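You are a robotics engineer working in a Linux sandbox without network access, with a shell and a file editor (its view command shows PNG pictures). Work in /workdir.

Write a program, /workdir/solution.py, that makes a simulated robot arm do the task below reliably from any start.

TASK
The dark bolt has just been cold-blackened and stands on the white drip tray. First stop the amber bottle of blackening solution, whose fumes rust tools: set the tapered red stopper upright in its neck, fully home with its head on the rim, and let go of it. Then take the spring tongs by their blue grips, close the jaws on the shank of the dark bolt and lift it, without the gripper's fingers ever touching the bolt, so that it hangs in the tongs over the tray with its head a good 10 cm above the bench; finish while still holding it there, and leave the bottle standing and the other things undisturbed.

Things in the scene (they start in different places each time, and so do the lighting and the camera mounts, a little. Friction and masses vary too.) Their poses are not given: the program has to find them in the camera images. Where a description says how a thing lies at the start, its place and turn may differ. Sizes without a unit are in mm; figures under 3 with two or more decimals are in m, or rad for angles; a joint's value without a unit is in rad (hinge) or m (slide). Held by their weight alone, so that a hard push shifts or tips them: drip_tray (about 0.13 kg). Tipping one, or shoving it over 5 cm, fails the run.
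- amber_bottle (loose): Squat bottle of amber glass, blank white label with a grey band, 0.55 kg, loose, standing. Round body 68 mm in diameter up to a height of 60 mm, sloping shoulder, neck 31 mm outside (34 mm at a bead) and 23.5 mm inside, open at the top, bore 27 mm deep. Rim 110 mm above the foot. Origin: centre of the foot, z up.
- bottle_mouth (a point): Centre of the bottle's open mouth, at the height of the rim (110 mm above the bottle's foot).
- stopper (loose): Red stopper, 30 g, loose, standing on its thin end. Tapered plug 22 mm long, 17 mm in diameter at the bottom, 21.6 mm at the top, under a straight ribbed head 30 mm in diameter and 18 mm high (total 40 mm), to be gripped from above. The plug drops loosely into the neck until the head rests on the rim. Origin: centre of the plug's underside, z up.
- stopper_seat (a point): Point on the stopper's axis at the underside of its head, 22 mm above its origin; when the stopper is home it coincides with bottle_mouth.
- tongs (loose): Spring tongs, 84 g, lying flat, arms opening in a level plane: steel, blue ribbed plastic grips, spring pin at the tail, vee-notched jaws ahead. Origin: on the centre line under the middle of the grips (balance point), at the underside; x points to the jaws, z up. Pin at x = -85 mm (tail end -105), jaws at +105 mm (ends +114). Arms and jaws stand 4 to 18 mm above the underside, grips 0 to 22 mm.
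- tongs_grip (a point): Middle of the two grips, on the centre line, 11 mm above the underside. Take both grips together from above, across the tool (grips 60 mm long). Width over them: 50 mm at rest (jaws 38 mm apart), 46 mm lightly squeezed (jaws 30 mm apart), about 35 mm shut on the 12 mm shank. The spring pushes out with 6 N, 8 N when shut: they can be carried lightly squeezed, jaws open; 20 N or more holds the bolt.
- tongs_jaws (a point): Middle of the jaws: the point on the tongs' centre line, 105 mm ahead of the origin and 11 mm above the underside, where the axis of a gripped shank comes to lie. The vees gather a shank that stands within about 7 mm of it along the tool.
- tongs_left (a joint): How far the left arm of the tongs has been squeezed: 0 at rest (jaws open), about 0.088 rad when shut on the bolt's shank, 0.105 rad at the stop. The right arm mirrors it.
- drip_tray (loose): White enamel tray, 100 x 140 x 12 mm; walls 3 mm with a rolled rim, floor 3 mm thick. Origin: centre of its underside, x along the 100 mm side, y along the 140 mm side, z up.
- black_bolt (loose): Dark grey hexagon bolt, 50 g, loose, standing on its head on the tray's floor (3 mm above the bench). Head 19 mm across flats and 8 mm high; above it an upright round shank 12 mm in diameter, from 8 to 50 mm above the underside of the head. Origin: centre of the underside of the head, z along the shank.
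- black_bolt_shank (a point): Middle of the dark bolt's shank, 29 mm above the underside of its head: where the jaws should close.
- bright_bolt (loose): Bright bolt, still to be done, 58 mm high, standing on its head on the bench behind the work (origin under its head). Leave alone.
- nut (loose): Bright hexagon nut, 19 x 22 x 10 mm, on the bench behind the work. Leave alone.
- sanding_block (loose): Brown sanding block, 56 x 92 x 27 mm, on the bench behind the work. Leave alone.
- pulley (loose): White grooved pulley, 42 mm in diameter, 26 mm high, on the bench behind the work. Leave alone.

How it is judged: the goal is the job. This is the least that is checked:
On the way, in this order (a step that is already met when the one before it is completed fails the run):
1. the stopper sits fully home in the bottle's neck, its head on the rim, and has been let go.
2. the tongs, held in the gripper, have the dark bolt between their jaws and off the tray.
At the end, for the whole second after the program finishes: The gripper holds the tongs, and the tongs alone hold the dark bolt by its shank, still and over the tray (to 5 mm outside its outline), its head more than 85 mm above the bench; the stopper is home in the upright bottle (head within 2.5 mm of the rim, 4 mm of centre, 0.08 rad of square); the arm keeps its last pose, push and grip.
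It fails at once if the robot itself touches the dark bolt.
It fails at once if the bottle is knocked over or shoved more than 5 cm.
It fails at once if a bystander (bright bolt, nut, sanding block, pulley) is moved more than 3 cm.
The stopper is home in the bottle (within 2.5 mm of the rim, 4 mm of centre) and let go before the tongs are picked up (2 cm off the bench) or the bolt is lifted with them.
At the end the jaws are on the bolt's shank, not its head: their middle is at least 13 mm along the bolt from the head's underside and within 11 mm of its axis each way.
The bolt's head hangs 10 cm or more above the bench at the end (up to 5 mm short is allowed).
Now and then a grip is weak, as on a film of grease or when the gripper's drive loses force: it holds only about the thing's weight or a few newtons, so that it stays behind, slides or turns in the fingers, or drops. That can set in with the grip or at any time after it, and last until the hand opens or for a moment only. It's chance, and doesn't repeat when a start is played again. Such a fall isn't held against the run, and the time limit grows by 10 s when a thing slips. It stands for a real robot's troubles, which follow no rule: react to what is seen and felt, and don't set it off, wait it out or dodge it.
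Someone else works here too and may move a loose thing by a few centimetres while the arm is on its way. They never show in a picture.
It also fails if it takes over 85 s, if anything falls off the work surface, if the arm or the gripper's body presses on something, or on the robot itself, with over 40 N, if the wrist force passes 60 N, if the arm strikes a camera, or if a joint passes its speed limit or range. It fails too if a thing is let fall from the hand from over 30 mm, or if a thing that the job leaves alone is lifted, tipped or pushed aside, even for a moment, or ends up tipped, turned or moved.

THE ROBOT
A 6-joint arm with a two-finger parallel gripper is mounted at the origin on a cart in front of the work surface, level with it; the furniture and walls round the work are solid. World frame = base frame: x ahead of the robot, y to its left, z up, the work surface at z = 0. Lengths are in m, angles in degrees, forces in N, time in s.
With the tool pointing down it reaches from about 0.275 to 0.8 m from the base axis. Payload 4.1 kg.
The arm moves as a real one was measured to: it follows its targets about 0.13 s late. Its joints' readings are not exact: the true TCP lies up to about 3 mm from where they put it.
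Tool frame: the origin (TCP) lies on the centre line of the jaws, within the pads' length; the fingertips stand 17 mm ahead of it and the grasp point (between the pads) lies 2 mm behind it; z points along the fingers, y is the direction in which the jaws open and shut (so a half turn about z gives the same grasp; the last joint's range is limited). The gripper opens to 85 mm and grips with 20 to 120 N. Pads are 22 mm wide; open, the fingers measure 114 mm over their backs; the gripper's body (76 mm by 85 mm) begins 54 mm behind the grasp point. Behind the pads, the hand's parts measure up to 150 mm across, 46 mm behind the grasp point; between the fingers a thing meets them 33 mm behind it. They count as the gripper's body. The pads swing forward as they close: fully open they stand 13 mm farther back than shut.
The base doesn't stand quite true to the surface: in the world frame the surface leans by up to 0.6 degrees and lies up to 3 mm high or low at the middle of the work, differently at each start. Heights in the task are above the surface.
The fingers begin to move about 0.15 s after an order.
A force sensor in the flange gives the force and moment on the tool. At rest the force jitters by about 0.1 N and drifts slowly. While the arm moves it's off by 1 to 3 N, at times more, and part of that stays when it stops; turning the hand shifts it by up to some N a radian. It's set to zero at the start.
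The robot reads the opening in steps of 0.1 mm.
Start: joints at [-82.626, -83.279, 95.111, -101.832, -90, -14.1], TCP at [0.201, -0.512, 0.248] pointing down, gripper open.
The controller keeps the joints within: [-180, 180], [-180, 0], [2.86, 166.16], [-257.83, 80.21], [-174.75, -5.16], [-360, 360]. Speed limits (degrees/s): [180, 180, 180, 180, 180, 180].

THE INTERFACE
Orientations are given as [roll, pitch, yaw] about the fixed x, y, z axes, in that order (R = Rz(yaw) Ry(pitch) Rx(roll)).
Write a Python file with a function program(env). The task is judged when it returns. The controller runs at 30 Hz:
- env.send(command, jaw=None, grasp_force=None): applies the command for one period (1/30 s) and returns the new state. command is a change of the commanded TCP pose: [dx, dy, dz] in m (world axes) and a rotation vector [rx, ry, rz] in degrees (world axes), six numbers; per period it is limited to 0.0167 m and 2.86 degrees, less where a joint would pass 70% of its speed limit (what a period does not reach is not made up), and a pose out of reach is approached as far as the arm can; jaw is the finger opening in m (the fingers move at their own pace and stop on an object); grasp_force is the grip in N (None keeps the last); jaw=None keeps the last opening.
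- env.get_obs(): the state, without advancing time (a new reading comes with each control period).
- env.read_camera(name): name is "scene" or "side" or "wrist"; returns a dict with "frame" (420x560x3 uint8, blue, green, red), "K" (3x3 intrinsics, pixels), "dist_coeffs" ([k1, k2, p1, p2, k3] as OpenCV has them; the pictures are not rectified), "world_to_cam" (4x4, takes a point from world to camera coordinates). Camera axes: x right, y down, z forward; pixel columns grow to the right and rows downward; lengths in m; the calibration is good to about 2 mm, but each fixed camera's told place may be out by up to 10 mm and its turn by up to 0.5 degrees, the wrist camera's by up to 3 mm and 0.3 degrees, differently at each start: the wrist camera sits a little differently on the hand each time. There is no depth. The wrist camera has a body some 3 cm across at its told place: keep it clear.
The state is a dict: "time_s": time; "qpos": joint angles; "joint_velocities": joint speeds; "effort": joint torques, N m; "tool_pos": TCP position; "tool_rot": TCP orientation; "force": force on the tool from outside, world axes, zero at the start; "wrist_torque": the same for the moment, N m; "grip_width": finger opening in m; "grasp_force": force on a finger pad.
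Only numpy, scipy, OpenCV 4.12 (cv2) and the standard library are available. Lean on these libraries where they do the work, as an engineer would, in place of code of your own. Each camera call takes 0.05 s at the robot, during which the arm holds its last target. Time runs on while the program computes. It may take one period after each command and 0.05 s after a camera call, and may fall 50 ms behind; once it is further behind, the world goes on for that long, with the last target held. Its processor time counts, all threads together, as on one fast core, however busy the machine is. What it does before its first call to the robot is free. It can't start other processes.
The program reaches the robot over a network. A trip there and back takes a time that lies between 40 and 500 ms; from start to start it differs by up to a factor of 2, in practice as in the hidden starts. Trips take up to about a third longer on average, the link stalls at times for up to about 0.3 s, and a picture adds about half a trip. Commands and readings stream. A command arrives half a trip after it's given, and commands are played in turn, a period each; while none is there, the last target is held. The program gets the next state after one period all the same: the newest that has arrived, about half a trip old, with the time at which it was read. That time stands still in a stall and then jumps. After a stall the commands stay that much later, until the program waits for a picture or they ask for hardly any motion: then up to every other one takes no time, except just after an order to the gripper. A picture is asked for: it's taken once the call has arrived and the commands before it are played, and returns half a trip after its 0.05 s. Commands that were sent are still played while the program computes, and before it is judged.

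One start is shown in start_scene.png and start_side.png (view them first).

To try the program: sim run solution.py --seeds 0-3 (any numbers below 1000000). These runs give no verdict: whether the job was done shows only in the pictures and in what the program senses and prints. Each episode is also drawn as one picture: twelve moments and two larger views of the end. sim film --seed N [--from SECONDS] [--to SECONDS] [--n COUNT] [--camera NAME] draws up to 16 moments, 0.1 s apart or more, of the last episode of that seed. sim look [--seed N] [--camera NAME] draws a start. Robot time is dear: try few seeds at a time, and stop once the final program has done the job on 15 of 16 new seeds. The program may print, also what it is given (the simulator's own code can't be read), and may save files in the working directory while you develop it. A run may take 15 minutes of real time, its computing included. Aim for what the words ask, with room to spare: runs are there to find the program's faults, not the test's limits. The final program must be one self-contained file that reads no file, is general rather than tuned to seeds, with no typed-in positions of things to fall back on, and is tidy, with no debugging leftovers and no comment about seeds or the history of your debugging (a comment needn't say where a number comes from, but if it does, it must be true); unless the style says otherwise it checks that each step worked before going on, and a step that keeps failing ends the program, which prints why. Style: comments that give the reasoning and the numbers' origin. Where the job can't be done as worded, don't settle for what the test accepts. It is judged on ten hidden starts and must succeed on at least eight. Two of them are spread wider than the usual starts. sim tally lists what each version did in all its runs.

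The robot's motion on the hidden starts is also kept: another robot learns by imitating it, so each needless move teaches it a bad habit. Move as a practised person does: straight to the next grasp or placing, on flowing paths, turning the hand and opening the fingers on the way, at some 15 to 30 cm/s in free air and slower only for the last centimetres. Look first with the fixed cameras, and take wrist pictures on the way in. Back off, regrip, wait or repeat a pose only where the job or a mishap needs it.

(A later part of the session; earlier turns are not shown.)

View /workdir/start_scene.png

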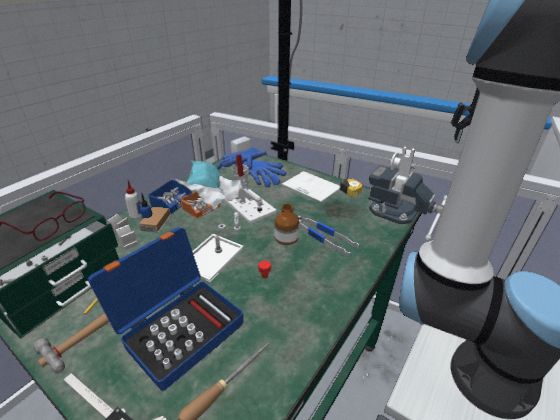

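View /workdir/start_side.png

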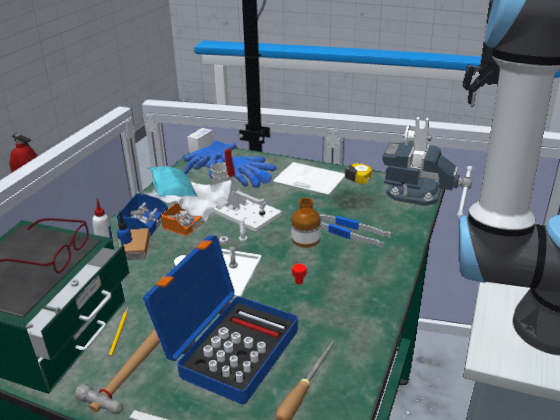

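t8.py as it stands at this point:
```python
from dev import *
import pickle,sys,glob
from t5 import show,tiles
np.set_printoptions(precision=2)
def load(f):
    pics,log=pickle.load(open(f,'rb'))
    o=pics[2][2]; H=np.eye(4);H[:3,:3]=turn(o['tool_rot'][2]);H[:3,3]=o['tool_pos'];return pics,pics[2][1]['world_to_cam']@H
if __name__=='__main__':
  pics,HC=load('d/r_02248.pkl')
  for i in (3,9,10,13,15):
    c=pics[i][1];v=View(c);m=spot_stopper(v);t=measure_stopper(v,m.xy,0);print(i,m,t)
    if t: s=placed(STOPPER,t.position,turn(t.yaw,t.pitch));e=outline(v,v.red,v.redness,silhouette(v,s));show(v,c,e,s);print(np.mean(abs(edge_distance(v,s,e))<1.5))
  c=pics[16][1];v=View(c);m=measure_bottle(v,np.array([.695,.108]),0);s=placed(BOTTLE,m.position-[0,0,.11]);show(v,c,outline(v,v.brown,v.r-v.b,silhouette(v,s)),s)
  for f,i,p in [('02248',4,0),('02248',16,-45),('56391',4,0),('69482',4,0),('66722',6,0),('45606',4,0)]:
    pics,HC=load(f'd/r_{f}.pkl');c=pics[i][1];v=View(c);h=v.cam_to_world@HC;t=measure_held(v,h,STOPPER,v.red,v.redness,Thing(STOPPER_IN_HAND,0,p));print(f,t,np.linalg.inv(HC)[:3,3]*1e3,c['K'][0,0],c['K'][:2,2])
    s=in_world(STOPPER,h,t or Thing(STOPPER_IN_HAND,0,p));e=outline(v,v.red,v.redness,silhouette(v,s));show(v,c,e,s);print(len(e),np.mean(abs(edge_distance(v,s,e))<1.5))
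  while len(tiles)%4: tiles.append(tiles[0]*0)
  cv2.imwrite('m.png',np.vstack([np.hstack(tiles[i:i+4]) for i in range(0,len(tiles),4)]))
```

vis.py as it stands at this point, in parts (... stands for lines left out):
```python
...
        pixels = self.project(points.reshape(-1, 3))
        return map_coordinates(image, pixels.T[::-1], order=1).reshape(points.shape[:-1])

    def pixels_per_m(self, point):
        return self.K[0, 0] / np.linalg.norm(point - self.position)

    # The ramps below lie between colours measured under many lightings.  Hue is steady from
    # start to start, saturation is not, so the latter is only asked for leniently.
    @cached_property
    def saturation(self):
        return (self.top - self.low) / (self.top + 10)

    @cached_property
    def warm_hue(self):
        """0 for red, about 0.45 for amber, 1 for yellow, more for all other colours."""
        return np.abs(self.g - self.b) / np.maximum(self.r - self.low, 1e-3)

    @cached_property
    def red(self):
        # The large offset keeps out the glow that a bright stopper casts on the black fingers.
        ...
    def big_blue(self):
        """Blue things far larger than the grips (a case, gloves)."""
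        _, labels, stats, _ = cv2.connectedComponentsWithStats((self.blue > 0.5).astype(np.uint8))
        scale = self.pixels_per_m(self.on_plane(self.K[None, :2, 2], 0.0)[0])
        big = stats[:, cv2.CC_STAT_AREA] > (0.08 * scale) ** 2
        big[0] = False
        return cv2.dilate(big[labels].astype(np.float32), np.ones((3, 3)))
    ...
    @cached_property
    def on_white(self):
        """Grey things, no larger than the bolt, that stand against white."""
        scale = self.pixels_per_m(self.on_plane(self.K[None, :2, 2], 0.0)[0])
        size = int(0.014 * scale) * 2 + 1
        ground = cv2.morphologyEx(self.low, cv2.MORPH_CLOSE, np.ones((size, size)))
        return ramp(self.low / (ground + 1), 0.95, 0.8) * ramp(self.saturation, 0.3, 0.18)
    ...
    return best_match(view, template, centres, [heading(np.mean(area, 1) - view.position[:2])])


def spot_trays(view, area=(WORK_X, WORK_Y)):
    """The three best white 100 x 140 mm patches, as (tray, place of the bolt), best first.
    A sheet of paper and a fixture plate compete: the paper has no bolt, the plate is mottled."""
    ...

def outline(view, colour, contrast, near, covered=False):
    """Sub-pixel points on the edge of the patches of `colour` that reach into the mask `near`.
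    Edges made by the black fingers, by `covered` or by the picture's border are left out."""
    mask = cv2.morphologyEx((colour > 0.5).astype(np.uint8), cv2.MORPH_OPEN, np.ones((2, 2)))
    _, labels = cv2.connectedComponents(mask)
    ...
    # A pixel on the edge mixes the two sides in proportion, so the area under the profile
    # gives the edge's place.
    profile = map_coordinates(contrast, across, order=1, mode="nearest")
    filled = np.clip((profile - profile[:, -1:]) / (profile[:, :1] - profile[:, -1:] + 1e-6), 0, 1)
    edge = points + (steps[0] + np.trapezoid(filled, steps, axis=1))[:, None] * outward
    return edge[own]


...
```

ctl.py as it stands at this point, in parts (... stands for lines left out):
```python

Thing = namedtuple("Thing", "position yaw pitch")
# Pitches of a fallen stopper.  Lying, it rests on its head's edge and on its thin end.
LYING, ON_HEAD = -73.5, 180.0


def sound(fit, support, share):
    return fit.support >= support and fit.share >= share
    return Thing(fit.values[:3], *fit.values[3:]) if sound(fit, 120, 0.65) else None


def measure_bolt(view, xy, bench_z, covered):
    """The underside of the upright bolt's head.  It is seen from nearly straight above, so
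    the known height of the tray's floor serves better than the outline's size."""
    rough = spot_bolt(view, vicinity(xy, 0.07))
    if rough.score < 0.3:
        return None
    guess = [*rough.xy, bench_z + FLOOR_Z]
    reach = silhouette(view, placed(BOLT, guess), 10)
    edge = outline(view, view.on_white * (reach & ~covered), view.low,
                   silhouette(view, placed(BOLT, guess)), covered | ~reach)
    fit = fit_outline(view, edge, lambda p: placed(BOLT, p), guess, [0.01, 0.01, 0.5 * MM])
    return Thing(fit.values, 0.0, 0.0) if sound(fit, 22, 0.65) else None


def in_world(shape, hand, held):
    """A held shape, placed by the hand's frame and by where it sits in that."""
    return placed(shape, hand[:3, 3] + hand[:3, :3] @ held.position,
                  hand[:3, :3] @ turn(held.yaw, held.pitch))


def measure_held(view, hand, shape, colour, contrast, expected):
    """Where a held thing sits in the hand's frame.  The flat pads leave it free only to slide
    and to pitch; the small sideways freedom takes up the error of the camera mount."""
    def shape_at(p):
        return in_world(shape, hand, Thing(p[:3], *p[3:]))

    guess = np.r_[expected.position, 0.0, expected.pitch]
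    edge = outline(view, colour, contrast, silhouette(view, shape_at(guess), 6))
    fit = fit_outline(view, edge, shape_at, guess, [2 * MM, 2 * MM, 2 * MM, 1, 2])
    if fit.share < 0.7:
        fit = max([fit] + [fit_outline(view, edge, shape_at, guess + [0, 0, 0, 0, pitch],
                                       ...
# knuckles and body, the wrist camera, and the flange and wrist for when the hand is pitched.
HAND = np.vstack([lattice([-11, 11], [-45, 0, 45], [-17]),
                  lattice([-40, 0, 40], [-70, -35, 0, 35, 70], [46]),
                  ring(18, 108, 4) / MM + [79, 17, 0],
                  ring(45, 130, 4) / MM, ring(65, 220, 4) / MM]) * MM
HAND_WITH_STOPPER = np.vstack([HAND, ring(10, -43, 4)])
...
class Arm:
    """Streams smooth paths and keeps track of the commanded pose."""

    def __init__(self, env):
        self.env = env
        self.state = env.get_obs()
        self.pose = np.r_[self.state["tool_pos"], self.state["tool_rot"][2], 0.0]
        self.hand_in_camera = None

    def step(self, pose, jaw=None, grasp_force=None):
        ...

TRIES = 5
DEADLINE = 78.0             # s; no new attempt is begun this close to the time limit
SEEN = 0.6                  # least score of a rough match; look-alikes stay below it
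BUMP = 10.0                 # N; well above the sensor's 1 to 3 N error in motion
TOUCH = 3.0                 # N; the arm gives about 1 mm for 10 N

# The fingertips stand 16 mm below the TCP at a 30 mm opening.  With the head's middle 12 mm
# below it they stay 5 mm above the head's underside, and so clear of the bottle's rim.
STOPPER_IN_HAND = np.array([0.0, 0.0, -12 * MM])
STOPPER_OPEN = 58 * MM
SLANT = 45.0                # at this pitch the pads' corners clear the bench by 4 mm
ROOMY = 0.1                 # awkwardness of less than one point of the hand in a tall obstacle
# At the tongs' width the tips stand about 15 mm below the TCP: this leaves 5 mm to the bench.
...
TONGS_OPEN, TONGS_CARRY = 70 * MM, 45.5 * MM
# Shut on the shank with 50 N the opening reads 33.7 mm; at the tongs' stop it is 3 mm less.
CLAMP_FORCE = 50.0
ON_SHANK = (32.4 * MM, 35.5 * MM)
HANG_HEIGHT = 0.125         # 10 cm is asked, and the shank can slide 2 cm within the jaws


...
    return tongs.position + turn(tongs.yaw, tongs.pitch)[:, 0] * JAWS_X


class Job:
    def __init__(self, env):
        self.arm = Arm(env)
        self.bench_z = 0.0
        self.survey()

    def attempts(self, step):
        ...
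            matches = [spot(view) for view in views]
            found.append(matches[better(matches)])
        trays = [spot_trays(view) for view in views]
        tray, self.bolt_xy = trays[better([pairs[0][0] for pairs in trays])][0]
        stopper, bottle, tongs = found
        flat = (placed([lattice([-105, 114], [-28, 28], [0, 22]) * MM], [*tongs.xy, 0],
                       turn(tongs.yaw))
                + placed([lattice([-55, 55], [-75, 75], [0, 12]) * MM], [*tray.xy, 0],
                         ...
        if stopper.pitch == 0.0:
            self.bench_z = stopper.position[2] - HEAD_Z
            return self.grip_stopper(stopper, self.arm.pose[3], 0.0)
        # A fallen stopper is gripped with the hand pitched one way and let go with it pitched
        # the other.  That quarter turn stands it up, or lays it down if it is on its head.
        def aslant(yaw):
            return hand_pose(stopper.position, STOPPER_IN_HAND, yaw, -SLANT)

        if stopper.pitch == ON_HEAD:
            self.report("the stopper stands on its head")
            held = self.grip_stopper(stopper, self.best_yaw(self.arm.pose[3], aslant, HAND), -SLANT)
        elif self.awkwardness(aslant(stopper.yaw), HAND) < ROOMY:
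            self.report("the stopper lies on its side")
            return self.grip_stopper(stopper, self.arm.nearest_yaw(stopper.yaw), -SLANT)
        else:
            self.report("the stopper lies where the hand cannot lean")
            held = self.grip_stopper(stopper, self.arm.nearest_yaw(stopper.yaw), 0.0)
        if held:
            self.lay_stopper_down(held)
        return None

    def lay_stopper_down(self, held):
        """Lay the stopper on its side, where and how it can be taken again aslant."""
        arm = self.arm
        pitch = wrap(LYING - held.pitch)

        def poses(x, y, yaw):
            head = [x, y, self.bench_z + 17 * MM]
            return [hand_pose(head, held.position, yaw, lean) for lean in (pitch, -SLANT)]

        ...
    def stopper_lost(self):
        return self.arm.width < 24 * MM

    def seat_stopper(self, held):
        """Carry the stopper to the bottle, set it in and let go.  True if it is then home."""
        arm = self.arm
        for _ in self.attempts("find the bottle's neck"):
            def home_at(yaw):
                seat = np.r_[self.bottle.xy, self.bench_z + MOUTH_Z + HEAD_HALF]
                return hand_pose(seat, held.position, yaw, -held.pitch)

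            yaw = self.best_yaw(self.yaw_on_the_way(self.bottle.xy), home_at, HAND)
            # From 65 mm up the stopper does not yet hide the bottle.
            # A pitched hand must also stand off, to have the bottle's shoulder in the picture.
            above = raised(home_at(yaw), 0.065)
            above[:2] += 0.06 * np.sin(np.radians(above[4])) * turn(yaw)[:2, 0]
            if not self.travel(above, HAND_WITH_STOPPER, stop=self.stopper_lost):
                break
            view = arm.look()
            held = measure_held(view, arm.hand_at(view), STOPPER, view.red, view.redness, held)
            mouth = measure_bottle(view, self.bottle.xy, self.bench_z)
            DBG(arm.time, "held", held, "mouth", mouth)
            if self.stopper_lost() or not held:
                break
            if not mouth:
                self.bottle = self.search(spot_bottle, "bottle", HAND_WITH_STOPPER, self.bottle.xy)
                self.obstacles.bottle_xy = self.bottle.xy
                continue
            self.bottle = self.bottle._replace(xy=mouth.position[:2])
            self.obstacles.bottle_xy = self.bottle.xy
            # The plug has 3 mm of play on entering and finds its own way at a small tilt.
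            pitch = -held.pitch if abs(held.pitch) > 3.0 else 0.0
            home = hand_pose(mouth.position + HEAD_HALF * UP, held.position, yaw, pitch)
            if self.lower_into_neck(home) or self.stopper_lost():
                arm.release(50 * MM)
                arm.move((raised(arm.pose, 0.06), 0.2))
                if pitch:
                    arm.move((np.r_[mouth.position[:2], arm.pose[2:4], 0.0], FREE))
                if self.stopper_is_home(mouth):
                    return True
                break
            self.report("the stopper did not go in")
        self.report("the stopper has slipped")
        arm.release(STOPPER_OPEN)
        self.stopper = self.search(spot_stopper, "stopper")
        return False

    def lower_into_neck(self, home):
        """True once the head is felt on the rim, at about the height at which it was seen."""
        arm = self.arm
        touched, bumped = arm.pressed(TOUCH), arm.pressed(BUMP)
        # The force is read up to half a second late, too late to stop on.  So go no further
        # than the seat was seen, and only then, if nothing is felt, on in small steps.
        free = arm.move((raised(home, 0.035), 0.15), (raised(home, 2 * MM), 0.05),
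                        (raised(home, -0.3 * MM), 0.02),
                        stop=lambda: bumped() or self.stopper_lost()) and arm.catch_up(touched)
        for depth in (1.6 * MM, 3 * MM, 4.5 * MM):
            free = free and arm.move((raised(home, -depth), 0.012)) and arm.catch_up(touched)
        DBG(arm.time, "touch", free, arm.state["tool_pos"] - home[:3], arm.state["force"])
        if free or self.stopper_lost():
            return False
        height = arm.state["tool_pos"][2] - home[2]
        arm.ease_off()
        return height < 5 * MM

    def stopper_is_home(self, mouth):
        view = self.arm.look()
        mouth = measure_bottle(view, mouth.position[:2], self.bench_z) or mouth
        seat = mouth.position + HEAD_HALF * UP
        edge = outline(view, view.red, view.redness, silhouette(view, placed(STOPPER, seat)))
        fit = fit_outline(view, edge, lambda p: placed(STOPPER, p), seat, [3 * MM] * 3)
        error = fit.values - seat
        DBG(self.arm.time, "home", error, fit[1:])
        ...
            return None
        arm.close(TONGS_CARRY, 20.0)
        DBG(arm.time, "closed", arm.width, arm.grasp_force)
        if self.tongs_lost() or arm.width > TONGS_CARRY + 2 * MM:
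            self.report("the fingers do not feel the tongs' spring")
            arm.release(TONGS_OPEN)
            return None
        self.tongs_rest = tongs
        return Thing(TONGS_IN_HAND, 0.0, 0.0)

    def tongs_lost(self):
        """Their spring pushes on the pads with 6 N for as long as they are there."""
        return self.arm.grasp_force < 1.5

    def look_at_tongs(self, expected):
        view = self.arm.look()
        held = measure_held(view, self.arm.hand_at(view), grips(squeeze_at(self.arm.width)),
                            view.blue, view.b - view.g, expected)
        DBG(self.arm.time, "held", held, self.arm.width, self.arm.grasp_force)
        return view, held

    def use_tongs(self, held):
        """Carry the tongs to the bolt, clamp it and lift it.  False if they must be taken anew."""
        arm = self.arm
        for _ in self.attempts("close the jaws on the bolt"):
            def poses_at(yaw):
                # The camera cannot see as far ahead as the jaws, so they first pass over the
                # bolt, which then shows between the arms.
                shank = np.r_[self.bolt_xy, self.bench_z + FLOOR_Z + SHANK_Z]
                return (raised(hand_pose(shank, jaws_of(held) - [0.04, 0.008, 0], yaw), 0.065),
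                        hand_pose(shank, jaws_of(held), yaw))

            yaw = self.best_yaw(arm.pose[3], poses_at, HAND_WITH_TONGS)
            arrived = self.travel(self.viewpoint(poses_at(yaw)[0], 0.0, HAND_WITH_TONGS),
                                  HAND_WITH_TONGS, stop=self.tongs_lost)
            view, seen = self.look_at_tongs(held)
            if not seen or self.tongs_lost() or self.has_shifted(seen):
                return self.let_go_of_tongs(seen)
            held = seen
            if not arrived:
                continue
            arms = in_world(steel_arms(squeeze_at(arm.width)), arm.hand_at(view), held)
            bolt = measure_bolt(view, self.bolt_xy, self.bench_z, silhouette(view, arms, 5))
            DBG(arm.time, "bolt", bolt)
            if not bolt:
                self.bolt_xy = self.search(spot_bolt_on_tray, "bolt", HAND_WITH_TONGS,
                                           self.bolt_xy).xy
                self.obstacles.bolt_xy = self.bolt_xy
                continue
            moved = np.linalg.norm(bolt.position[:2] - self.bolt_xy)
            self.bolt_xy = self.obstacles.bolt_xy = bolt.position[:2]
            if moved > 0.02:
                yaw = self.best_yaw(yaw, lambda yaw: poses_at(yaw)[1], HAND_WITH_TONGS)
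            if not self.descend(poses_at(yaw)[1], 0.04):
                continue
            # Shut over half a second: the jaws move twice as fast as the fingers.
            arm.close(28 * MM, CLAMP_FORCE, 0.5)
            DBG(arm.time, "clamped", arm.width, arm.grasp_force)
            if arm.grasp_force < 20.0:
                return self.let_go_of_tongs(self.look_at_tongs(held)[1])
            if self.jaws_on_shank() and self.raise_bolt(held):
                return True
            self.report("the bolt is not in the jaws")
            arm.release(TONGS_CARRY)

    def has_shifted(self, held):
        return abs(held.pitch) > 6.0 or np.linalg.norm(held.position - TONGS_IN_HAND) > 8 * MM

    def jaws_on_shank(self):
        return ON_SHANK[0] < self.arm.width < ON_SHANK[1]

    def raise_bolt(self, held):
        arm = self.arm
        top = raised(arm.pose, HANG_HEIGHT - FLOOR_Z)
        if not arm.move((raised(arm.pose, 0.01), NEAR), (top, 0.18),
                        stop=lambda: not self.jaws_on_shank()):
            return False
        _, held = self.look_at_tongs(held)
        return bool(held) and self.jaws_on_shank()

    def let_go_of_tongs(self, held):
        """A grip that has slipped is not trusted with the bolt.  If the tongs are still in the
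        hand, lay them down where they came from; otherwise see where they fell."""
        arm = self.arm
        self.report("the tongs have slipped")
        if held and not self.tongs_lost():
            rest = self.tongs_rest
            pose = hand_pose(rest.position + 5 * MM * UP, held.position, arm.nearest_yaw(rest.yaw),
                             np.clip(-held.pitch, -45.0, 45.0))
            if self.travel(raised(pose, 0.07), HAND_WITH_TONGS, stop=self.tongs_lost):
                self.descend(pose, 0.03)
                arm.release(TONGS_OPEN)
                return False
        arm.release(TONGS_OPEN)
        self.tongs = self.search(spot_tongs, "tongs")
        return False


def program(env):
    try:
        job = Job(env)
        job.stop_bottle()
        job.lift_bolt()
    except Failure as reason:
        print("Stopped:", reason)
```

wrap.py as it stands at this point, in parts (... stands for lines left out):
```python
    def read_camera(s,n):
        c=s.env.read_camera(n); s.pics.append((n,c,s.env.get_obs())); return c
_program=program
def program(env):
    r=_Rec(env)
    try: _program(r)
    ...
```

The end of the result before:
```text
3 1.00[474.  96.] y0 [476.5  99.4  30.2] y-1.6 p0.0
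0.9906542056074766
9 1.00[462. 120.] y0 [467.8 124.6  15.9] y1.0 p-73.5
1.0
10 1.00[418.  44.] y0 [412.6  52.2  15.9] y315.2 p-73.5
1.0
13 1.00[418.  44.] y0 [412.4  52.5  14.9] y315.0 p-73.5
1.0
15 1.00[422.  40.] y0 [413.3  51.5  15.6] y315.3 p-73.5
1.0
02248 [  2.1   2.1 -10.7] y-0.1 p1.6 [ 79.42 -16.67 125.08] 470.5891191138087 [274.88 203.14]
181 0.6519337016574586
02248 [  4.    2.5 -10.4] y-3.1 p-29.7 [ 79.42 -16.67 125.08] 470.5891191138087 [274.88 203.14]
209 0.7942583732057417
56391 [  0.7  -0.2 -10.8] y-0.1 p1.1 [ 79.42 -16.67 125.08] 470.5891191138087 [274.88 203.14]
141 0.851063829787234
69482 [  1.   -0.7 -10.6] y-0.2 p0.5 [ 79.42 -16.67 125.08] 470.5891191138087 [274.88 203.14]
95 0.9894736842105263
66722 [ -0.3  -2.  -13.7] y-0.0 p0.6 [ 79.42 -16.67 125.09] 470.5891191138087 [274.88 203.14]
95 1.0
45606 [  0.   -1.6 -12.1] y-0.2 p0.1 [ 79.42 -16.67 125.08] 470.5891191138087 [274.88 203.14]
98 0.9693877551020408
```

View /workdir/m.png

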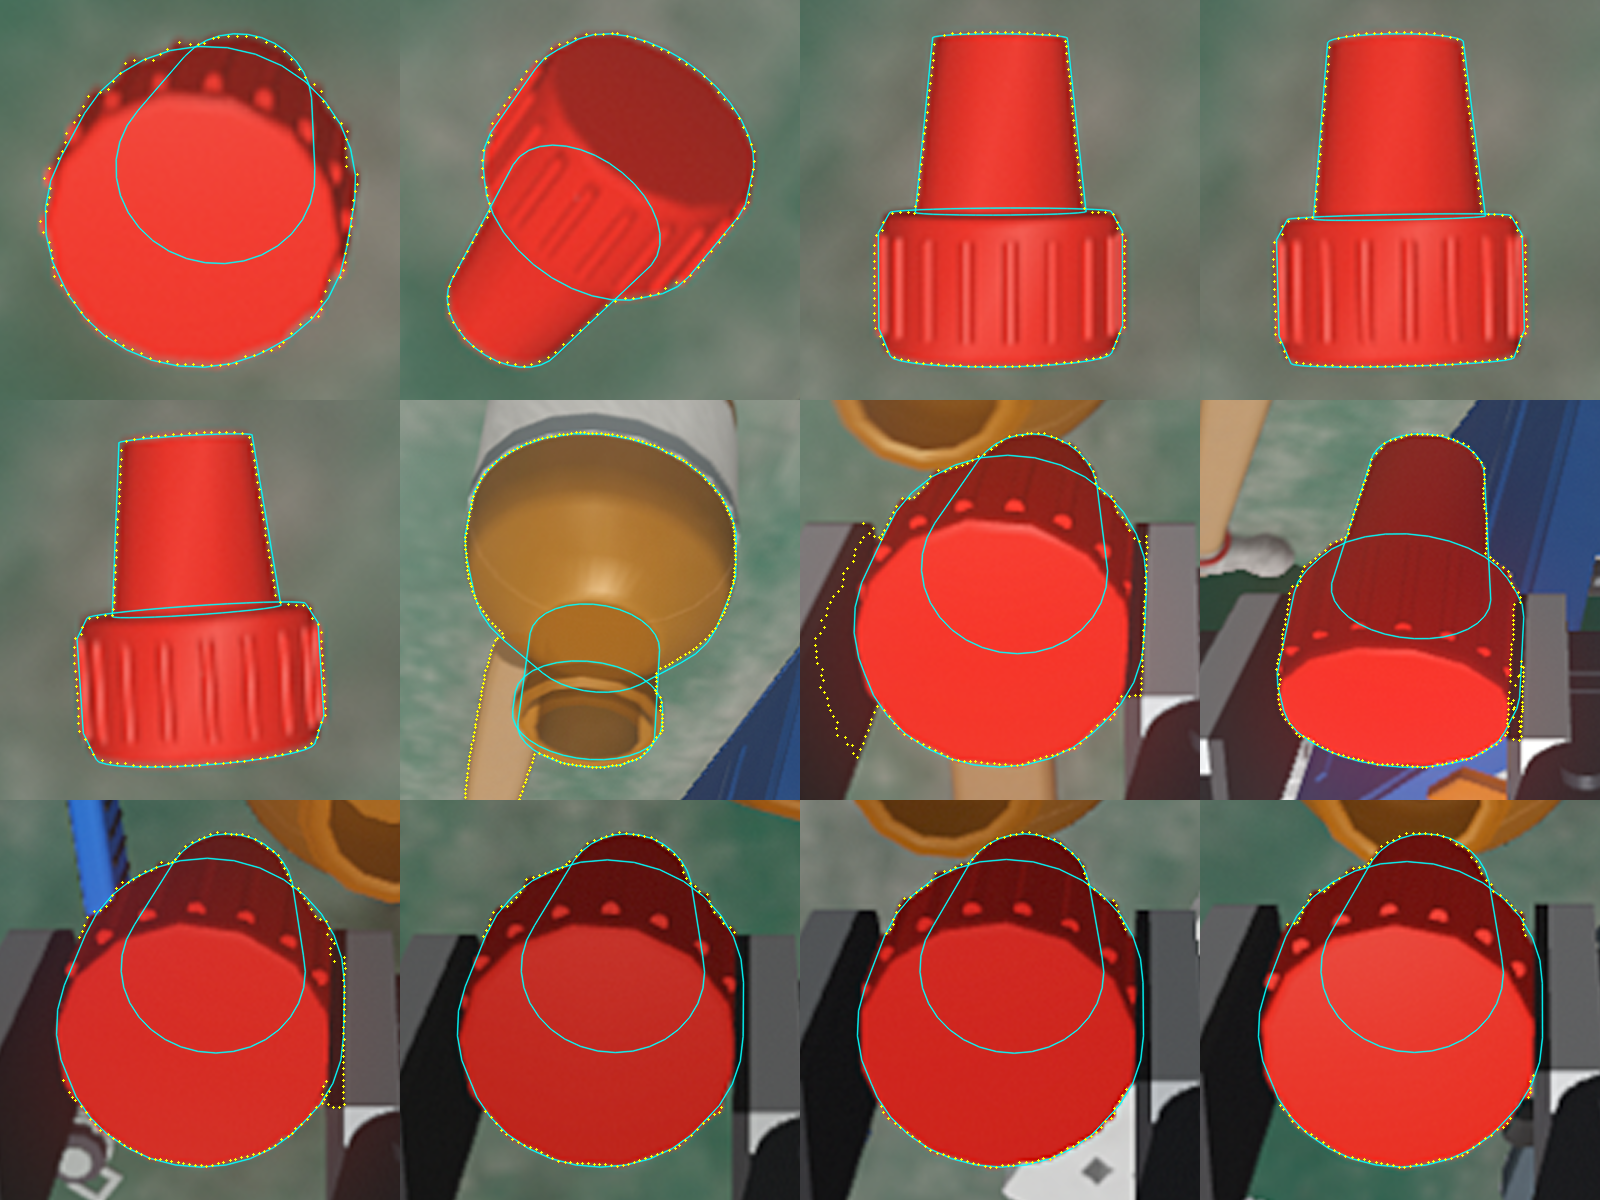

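```bash
cd /workdir; python3 - <<'E'
def rep(a,b):
    global s
    assert s.count(a)==1,(s.count(a),a)
    s=s.replace(a,b)
def between(a,b,new):
    global s
    i=s.index(a); j=s.index(b,i); s=s[:i]+new+s[j:]
s=open('vis.py').read()
rep('''    filled = np.clip((profile - profile[:, -1:]) / (profile[:, :1] - profile[:, -1:] + 1e-6), 0, 1)
    edge = points + (steps[0] + np.trapezoid(filled, steps, axis=1))[:, None] * outward
    return edge[own]''','''    drop = profile[:, 0] - profile[:, -1]
    filled = np.clip((profile - profile[:, -1:]) / np.maximum(drop, 1.0)[:, None], 0, 1)
    edge = points + (steps[0] + np.trapezoid(filled, steps, axis=1))[:, None] * outward
    return edge[own & (drop > 10)]''')
rep('''    Edges made by the black fingers, by `covered` or by the picture's border are left out."""''','''    `contrast` is higher on the thing than beside it.  Faint edges are left out, and so are
    those made by the black fingers, by `covered` or by the picture's border."""''')
open('vis.py','w').write(s)

s=open('ctl.py').read()
rep("+ [79, 17, 0]","+ [79, -17, 0]")
between("def measure_bolt(","def in_world",'''def measure_bolt(view, xy, bench_z, covered):
    """The underside of the bolt's head; if the bolt has toppled, its shank points to its yaw.
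    Seen from nearly straight above, the tray's known floor fixes it better than its size does."""
    rough = spot_bolt(view, vicinity(xy, 0.07))
    floor = bench_z + FLOOR_Z

    def shape_at(pitch):
        return lambda p: placed(BOLT, p[:3], turn(p[3], pitch))

    def attempt(start, pitch):
        shape = shape_at(pitch)(start)
        reach = silhouette(view, shape, 10) & ~covered
        edge = outline(view, view.on_white * reach, -view.low, silhouette(view, shape), ~reach)
        fit = fit_outline(view, edge, shape_at(pitch), start, [0.01, 0.01, 0.5 * MM, 15])
        return fit, Thing(fit.values[:3], fit.values[3], pitch)

    fit, bolt = attempt(np.r_[rough.xy, floor, 0.0], 0.0)
    if rough.score > 0.3 and sound(fit, 25, 0.8):
        return bolt
    fallen = spot_toppled_bolt(view, vicinity(xy, 0.09))
    if fallen.score > SEEN:
        fit, bolt = attempt(np.r_[fallen.xy, floor + 10 * MM, fallen.yaw], TOPPLED)
        return bolt if sound(fit, 50, 0.6) else None
    return bolt if rough.score > 0.3 and sound(fit, 25, 0.65) else None


''')
rep("LYING, ON_HEAD = -73.5, 180.0","LYING, ON_HEAD = -73.5, 180.0\nTOPPLED = 95.0      # pitch of a bolt that rests on a flat of its head and on its tip\nSEEN = 0.6          # least score of a rough match; look-alikes stay below it")
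rep("SEEN = 0.6                  # least score of a rough match; look-alikes stay below it\n","")
rep("def measure_held(view, hand, shape, colour, contrast, expected):","def measure_held(view, hand, width, shape, colour, contrast, expected):")
rep('''    edge = outline(view, colour, contrast, silhouette(view, shape_at(guess), 6))
''','''    pad = lattice([-11, 11], [0, 8], [-16, 22]) * MM + [0, width / 2, 0]
    pads = silhouette(view, placed([pad, pad * [1, -1, 1]], hand[:3, 3], hand[:3, :3]), 8)
    edge = outline(view, colour, contrast, silhouette(view, shape_at(guess), 6), pads)
''')
rep('''    def __init__(self, env):
        self.arm = Arm(env)
        self.bench_z = 0.0
''','''    def __init__(self, env):
        self.arm = Arm(env)
        self.bench_z = 0.0      # as the wrist camera sees it; known once the stopper is measured
        self.tongs_rest = None
''')
rep("        tray, self.bolt_xy = trays[better([pairs[0][0] for pairs in trays])][0]\n",
"""        tray, self.bolt_xy = trays[better([pairs[0][0] for pairs in trays])][0]
        self.bolt_seen = not np.array_equal(self.bolt_xy, tray.xy)
""")
# stopper
between("        # A fallen stopper is gripped","        if held:\n            self.lay",'''
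        # A fallen stopper is gripped with the hand pitched one way and let go with it pitched
        # the other.  That turn stands it up, or lays it down if it is on its head.
        def aslant(yaw):
            return hand_pose(stopper.position, STOPPER_IN_HAND, yaw, -SLANT)

        if stopper.pitch == ON_HEAD:
            self.report("the stopper stands on its head")
            held = self.grip_stopper(stopper, self.best_yaw(self.arm.pose[3], aslant, HAND), -SLANT)
        elif self.awkwardness(aslant(stopper.yaw), HAND) < ROOMY:
            self.report("the stopper lies on its side")
            return self.grip_stopper(stopper, self.arm.nearest_yaw(stopper.yaw), -SLANT)
        else:
            self.report("the stopper lies where the hand cannot lean")
            held = self.grip_stopper(stopper, self.arm.nearest_yaw(stopper.yaw), 0.0)
''')
rep("pitch = wrap(LYING - held.pitch)","pitch = min(wrap(LYING - held.pitch), 50.0)")
rep("head = [x, y, self.bench_z + 17 * MM]","head = [x, y, self.bench_z + 20 * MM]")
rep("SLANT = 45.0                # at this pitch the pads' corners clear the bench by 4 mm","SLANT = 40.0                # at this pitch the pads' corners clear the bench by 6 mm")
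between("    def seat_stopper(","    def stopper_is_home",'''    def seat_stopper(self, held):
        """Carry the stopper to the bottle, set it in and let go.  True if it is then home."""
        arm = self.arm
        for _ in self.attempts("find the bottle's neck"):
            def home_at(yaw):
                seat = np.r_[self.bottle.xy, self.bench_z + MOUTH_Z + HEAD_HALF]
                # The plug has 3 mm of play on entering and finds its own way at a small tilt.
                return hand_pose(seat, held.position, yaw, -held.pitch * (abs(held.pitch) > 4.0))

            yaw = self.best_yaw(self.yaw_on_the_way(self.bottle.xy), home_at, HAND)
            # From 65 mm up the stopper does not yet hide the bottle.  A pitched hand must also
            # stand off, to have the bottle's shoulder in the picture.
            above = raised(home_at(yaw), 0.065)
            above[:2] += 0.06 * np.sin(np.radians(above[4])) * turn(yaw)[:2, 0]
            if not self.travel(above, HAND_WITH_STOPPER, stop=self.stopper_lost):
                break
            view = arm.look()
            if self.stopper_lost():
                break
            held = measure_held(view, arm.hand_at(view), arm.width, STOPPER, view.red,
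                                view.redness, held) or held
            mouth = measure_bottle(view, self.bottle.xy, self.bench_z)
            DBG(arm.time, "held", held, "mouth", mouth, arm.grasp_force)
            if not mouth:
                self.bottle = self.search(spot_bottle, "bottle", HAND_WITH_STOPPER, self.bottle.xy)
                self.obstacles.bottle_xy = self.bottle.xy
                continue
            self.bottle = self.bottle._replace(xy=mouth.position[:2])
            self.obstacles.bottle_xy = self.bottle.xy
            home = home_at(yaw)
            home[2] += mouth.position[2] - self.bench_z - MOUTH_Z
            if self.lower_into_neck(home, mouth) or self.stopper_lost():
                arm.release(50 * MM)
                level = np.r_[mouth.position[:2], home[2] + 0.06, yaw, 0.0]
                arm.move(([raised(arm.pose, 0.03), level], 0.2))
                if self.stopper_is_home(mouth):
                    return True
                break
            self.report("the stopper did not go in")
        self.report("the stopper has slipped")
        arm.release(STOPPER_OPEN)
        arm.hold(SETTLE)
        self.stopper = self.search(spot_stopper, "stopper")
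        return False

    def lower_into_neck(self, home, mouth):
        """True once the stopper is known to be down in the neck, so that it may be let go."""
        arm = self.arm
        touched, bumped = arm.pressed(TOUCH), arm.pressed(BUMP)
        # The force is read up to half a second late, too late to stop on.  So go no further
        # than the seat was seen, and only if nothing is felt there a little more.
        free = arm.move((raised(home, 0.035), 0.15), (raised(home, 2 * MM), 0.05), (home, 0.02),
                        stop=lambda: bumped() or self.stopper_lost()) and arm.catch_up(touched)
        free = free and arm.move((raised(home, -1.5 * MM), 0.02)) and arm.catch_up(touched)
        DBG(arm.time, "touch", free, (arm.state["tool_pos"] - home[:3]) * 1e3, arm.state["force"], arm.grasp_force)
        if self.stopper_lost():
            return False
        if free:
            # In a weak grip the stopper slides without a force to feel.  It is in the neck if
            # the bottle is still where it was.
            now = measure_bottle(arm.look(), mouth.position[:2], self.bench_z)
            DBG("still", now)
            return bool(now) and np.linalg.norm((now.position - mouth.position)[:2]) < 5 * MM
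        height = arm.state["tool_pos"][2] - home[2]
        arm.ease_off()
        return height < 6 * MM

''')
rep("TOUCH = 3.0 ","SETTLE = 0.7                # s for a fallen thing to stop bouncing\nTOUCH = 3.0 ")
rep("if self.tongs_lost() or arm.width > TONGS_CARRY + 2 * MM:","if self.tongs_loose():")
rep("the fingers do not feel the tongs' spring","the fingers have not squeezed the tongs")
rep("        self.tongs_rest = tongs\n","        self.tongs_rest = self.tongs_rest or tongs\n")
between("    def tongs_lost(","def program",'''    def tongs_lost(self):
        """Their spring pushes on the pads with 6 N, or holds them apart, while they are there."""
        return self.arm.grasp_force < 1.5 and self.arm.width < TONGS_CARRY + 1 * MM

    def tongs_loose(self):
        return self.tongs_lost() or self.arm.width > TONGS_CARRY + 2 * MM

    def look_at_tongs(self, expected):
        """A wrist picture, and how the tongs sit in the hand (as expected, if that won't fit)."""
        arm = self.arm
        view = arm.look()
        held = measure_held(view, arm.hand_at(view), arm.width, grips(squeeze_at(arm.width)),
                            view.blue, view.b - view.g, expected)
        DBG(arm.time, "held", held, arm.width, arm.grasp_force)
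        return view, held or expected

    def use_tongs(self, held):
        """Carry the tongs to the bolt, clamp it and lift it.  False if they must be taken anew."""
        arm = self.arm
        for _ in self.attempts("close the jaws on the bolt"):
            def poses_at(yaw):
                # The camera cannot see as far ahead as the jaws, so they first pass over the
                # bolt, which then shows between the arms; further and higher if its place is
                # in doubt.
                beyond, height = (0.04, 0.065) if self.bolt_seen else (0.09, 0.13)
                shank = np.r_[self.bolt_xy, self.bench_z + FLOOR_Z + SHANK_Z]
                return (raised(hand_pose(shank, jaws_of(held) - [beyond, -0.008, 0], yaw), height),
                        hand_pose(shank, jaws_of(held), yaw))

            yaw = self.best_yaw(arm.pose[3], poses_at, HAND_WITH_TONGS)
            arrived = self.travel(self.viewpoint(poses_at(yaw)[0], 0.0, HAND_WITH_TONGS),
                                  HAND_WITH_TONGS, stop=self.tongs_loose)
            view, held = self.look_at_tongs(held)
            if self.tongs_loose() or has_shifted(held):
                return self.let_go_of_tongs(held)
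            bolt = arrived and self.find_bolt(view, held)
            if not bolt:
                continue
            clamp = self.clamp_pose(bolt, held)
            if clamp[4] or abs(clamp[3] - yaw) > 10.0:
                self.travel(raised(clamp, 0.07), HAND_WITH_TONGS)
            if not self.descend(clamp, 0.04):
                continue
            # Shut over half a second: the jaws move twice as fast as the fingers.
            arm.close(28 * MM, CLAMP_FORCE, 0.5)
            DBG(arm.time, "clamped", arm.width, arm.grasp_force)
            if self.raise_bolt(bolt, held):
                return True
            weak = arm.grasp_force < FIRM
            self.report("the grip is weak" if weak else "the bolt is not in the jaws")
            arm.release(TONGS_CARRY)
            if weak:
                return self.let_go_of_tongs(self.look_at_tongs(held)[1])
            self.bolt_seen = False

    def find_bolt(self, view, held):
        """The bolt in the picture; or None, with a better idea of where to look next."""
        arms = in_world(steel_arms(squeeze_at(self.arm.width)), self.arm.hand_at(view), held)
        bolt = measure_bolt(view, self.bolt_xy, self.bench_z, silhouette(view, arms, 5))
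        DBG(self.arm.time, "bolt", bolt)
        if bolt:
            self.bolt_xy = bolt.position[:2]
        elif not self.bolt_seen:
            self.bolt_xy = self.search(spot_bolt_on_tray, "bolt", HAND_WITH_TONGS, self.bolt_xy).xy
        self.obstacles.bolt_xy = self.bolt_xy
        self.bolt_seen = bool(bolt)
        # A bolt cut by the picture's upper edge is not measured well enough.
        return bolt if bolt and view.project(bolt.position)[1] > 12 else None

    def clamp_pose(self, bolt, held):
        """The hand's pose with the open jaws round the middle of the shank."""
        shank = bolt.position + turn(bolt.yaw, bolt.pitch) @ (SHANK_Z * UP)
        if bolt.pitch == 0.0:
            def upright(yaw):
                return hand_pose(shank, jaws_of(held), yaw)

            yaw = self.arm.pose[3]
            if self.awkwardness(upright(yaw), HAND_WITH_TONGS) > 3 * ROOMY:
                yaw = self.best_yaw(yaw, upright, HAND_WITH_TONGS)
            return upright(yaw)

        # A toppled bolt is pinched lengthwise from its tip's side, between the edges of the
        # vees.  At this dip the arms clear the tray's rim and the jaws reach down to its floor.
        def lengthwise(yaw):
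            return hand_pose(shank + 2 * MM * UP, jaws_of(held), yaw, 18.0)

        self.report("the bolt has toppled")
        along = self.arm.nearest_yaw(bolt.yaw + 180.0)
        return min((lengthwise(along + skew) for skew in (0.0, -12.0, 12.0)),
                   key=lambda pose: max(self.awkwardness(pose, HAND), ROOMY))

    def raise_bolt(self, bolt, held):
        """Lift until the head is seen to be high enough and steady.  False, with the jaws empty
        or the bolt set back on the tray, if the hold fails."""
        arm = self.arm
        clamp = arm.pose.copy()
        widest = ON_SHANK[1] if bolt.pitch == 0.0 else ON_EDGES

        def in_jaws():
            return ON_SHANK[0] < arm.width < widest

        def unsound():
            return not in_jaws() or arm.grasp_force < FIRM

        def head_at(pose, tongs):
            rotation = turn(*pose[3:])
            jaws = pose[:3] + rotation @ jaws_of(tongs)
            return jaws - SHANK_Z * rotation @ turn(0.0, tongs.pitch - held.pitch) @ UP

        if unsound():
            return False
        goal = np.r_[head_at(clamp, held)[:2], self.bench_z + HANG_HEIGHT]
        sits = held
        for _ in self.attempts("hold the bolt steady"):
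            shift = np.r_[goal - head_at(arm.pose, sits), 0.0, 0.0]
            arm.move((arm.pose + 0.08 * shift, NEAR), (arm.pose + shift, 0.18), stop=unsound)
            before, sits = sits, self.look_at_tongs(sits)[1]
            if unsound():
                if in_jaws():
                    self.descend(clamp, 0.01)
                return False
            error = head_at(arm.pose, sits) - goal
            if abs(sits.pitch - before.pitch) < 4.0 and np.abs(error).max() < 12 * MM:
                return True

    def let_go_of_tongs(self, held):
        """A grip that has slipped is not trusted with the bolt.  If the tongs are still in the
        hand, lay them down where they came from; otherwise see where they fell."""
        arm, rest = self.arm, self.tongs_rest
        self.report("the tongs have slipped")
        pose = hand_pose(rest.position + 5 * MM * UP, held.position, arm.nearest_yaw(rest.yaw),
                         np.clip(-held.pitch, -45.0, 45.0) * has_shifted(held))
        if not self.tongs_lost() and self.travel(raised(pose, 0.06), HAND_WITH_TONGS,
                                                 stop=self.tongs_lost):
            self.descend(pose, 0.03)
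            arm.release(TONGS_OPEN)
            self.tongs = self.tongs._replace(xy=rest.position[:2], yaw=rest.yaw)
            return False
        arm.hold(0.3)
        if not self.tongs_lost():
            return self.let_go_of_tongs(self.look_at_tongs(held)[1])
        arm.release(TONGS_OPEN)
        self.tongs = self.search(spot_tongs, "tongs")
        return False


''')
rep("ON_SHANK = (32.4 * MM, 35.5 * MM)\n","FIRM = 20.0                 # N; the least that holds the bolt\nON_SHANK = (32.4 * MM, 35.5 * MM)\nON_EDGES = 40 * MM          # widest opening with the shank between the vees' edges\n")
rep("HANG_HEIGHT = 0.125         # 10 cm is asked, and the shank can slide 2 cm within the jaws","HANG_HEIGHT = 0.135         # 10 cm is asked, and the shank can slide 2 cm within the jaws")
rep("class Job:",'''def has_shifted(tongs):
    """A sound grip measures within 4 degrees and 4 mm of how it was planned."""
    return abs(tongs.pitch) > 7.0 or np.linalg.norm(tongs.position - TONGS_IN_HAND) > 8 * MM


class Job:''')
open('ctl.py','w').write(s)
s=open('vis.py').read()
rep('''def spot_trays(''','''def spot_toppled_bolt(view, area):
    """A grey bar with a wider head, and white all round; x runs from the head to the tip."""
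    inside = mirrored(np.array([[4, 7, 13], [16, 3, 13], [26, 3, 12], [36, 3, 11], [46, 3, 10]]))
    beside = mirrored(np.array([[-7, 3, 10], [20, 11, 10], [32, 11, 9], [44, 11, 8], [57, 2, 8]]))
    template = [(1.0, view.on_white, inside * MM), (-1.0, 1 - view.white, beside * MM)]
    centres = near_colour(view, view.on_white * view.amid_white, ring(4, 13, 4), 3 * MM, area)
    return best_match(view, template, centres, np.arange(0.0, 360.0, 10.0))


def spot_trays(''')
rep('''    @cached_property
    def bench(''','''    @cached_property
    def amid_white(self):
        scale = self.pixels_per_m(self.on_plane(self.K[None, :2, 2], 0.0)[0])
        return ramp(cv2.blur(self.white, (int(0.04 * scale),) * 2), 0.2, 0.3)

    @cached_property
    def bench(''')
rep('''    @cached_property
    def saturation(self):''','''    @cached_property
    def saturation(self):''')
s=s.replace("        scale = self.pixels_per_m(self.on_plane(self.K[None, :2, 2], 0.0)[0])\n","").replace("0.08 * scale","0.08 * self.scale").replace("0.014 * scale","0.014 * self.scale").replace("0.04 * scale","0.04 * self.scale")
between("    def pixels_per_m","    # The ramps",'''    @cached_property
    def scale(self):
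        """Pixels per metre on the bench, in the middle of the picture."""
        middle = self.on_plane(self.K[None, :2, 2], 0.0)[0]
        return self.K[0, 0] / np.linalg.norm(middle - self.position)

''')
open('vis.py','w').write(s)
E
cat vis.py ctl.py wrap.py > dev.py; cat > t9.py <<'E'
from t8 import *
import time
for f in sorted(glob.glob('d/r_*.pkl')):
    pics,HC=load(f); line=f[4:9]
    for n,c,o in pics[3:]:
        if n!='wrist': continue
        w=o['grip_width']; v=View(c); h=v.cam_to_world@HC
        if .027<w<.031: line+=' S '+str(measure_held(v,h,w,STOPPER,v.red,v.redness,Thing(STOPPER_IN_HAND,0,0)))
        elif .031<w<.047:
            t=measure_held(v,h,w,grips(squeeze_at(w)),v.blue,v.b-v.g,Thing(TONGS_IN_HAND,0,0)); line+=' T '+str(t)
            if w>.04 and t:
                cov=silhouette(v,in_world(steel_arms(squeeze_at(w)),h,t),5); t0=time.time(); b=measure_bolt(v,(h@[.065,0,0,1])[:2],0,cov); line+=' B %s %.2f'%(b,time.time()-t0)
                im=cv2.undistort(c['frame'],c['K'],c['dist_coeffs']); cv2.drawContours(im,cv2.findContours(cov.astype(np.uint8),1,1)[0],-1,(0,255,255))
                if b: cv2.drawContours(im,cv2.findContours(silhouette(v,placed(BOLT,b.position)).astype(np.uint8),1,1)[0],-1,(0,0,255))
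                tiles.append(im[:280,60:460])
    print(line)
while len(tiles)%4: tiles.append(tiles[0]*0)
cv2.imwrite('m.png',np.vstack([np.hstack(tiles[i:i+4]) for i in range(0,len(tiles),4)]))
E
python3 t9.py
```

View /workdir/m.png

```text
02248 S [  1.2   2.2 -12.1] y0.0 p1.0 S [ 5.7  1.7 -9.1] y0.4 p-24.2 T [-1.4  2.1 -9.3] y0.8 p-2.4 B [ 577.5 -128.7    2.4] y1.9 p0.0 0.04 T [ -2.8   2.4 -11.5] y0.9 p-2.7
13630 S [ -0.5  -0.3 -13. ] y-0.0 p0.4 T [-0.5 -0.5 -8.4] y-0.2 p-1.6 B None 0.09 T [ -1.9  -0.4 -11.2] y-0.5 p-2.8
18775 S [ -0.7  -0.7 -12.8] y-0.1 p0.2 T [ 0.1 -0.8 -7.9] y-0.8 p-2.7 B [ 555.7 -250.     2.8] y1.1 p0.0 0.05 T [ -1.9  -0.6 -12.1] y-0.9 p-3.0
19839 S [  0.1   1.5 -12.6] y0.0 p0.5 T [-0.6  1.6 -8.9] y0.1 p-3.1 B [673.6  50.1   2.9] y-0.2 p0.0 0.04 T [ -2.2   1.8 -11.6] y0.2 p-2.7
45606 S [ -0.3  -1.5 -12.6] y-0.1 p-0.1 T [-1.3 -1.5 -9.3] y-0.9 p-2.0 B [691.7  36.9   3. ] y-1.2 p0.0 0.03 T [ -2.7  -1.6 -11.9] y-1.3 p-3.6
56391 S [  0.3  -0.1 -11.5] y0.0 p0.9 T [-0.2  0.  -8.3] y-0.4 p-2.3 B [516.4 -31.6   2.9] y-1.0 p0.0 0.04 T [ -1.9   0.2 -11.6] y-0.6 p-3.0
59666 S [  1.    1.6 -12.1] y0.1 p1.0 T [-0.9  1.5 -8.6] y0.1 p-3.2 B [575.6  58.6   2.9] y-1.4 p0.0 0.04 T [ -2.4   1.7 -11.2] y0.1 p-2.6
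66722 S [ -0.2  -2.  -13.6] y-0.1 p0.7 T [-1.3 -2.1 -8.5] y-1.0 p-0.9 B None 0.09 T [-1.3 -2.1 -8.5] y-1.0 p-1.0 B None 0.09 T [-1.2 -2.1 -8.5] y-1.1 p-1.1 B [680.9 101.7   3. ] y0.3 p0.0 0.05 T [ -3.   -2.  -12.1] y-1.3 p-2.2
69482 S [  0.6  -0.6 -11.2] y0.0 p0.2 T [-1.2 -0.9 -8.6] y-0.5 p-3.1 B [697.9  29.    3. ] y-2.5 p0.0 0.03 T [ -2.5  -0.8 -11.1] y-0.7 p-4.2
90066 S [ -0.   -0.2 -12.5] y-0.1 p0.8 T [-1.4 -0.4 -9. ] y-0.3 p-2.1 B [ 590.8 -163.7    2.9] y2.3 p0.0 0.04 T [ -3.   -0.3 -12.3] y-0.5 p-2.7
91307 S [ -0.3  -1.  -12.7] y-0.1 p0.0 T [-0.  -1.3 -6.7] y-0.7 p-3.5 B [ 448.1 -235.6    2.7] y-1.1 p0.0 0.03 T [-1.8 -1.2 -9.9] y-0.8 p-2.8
```

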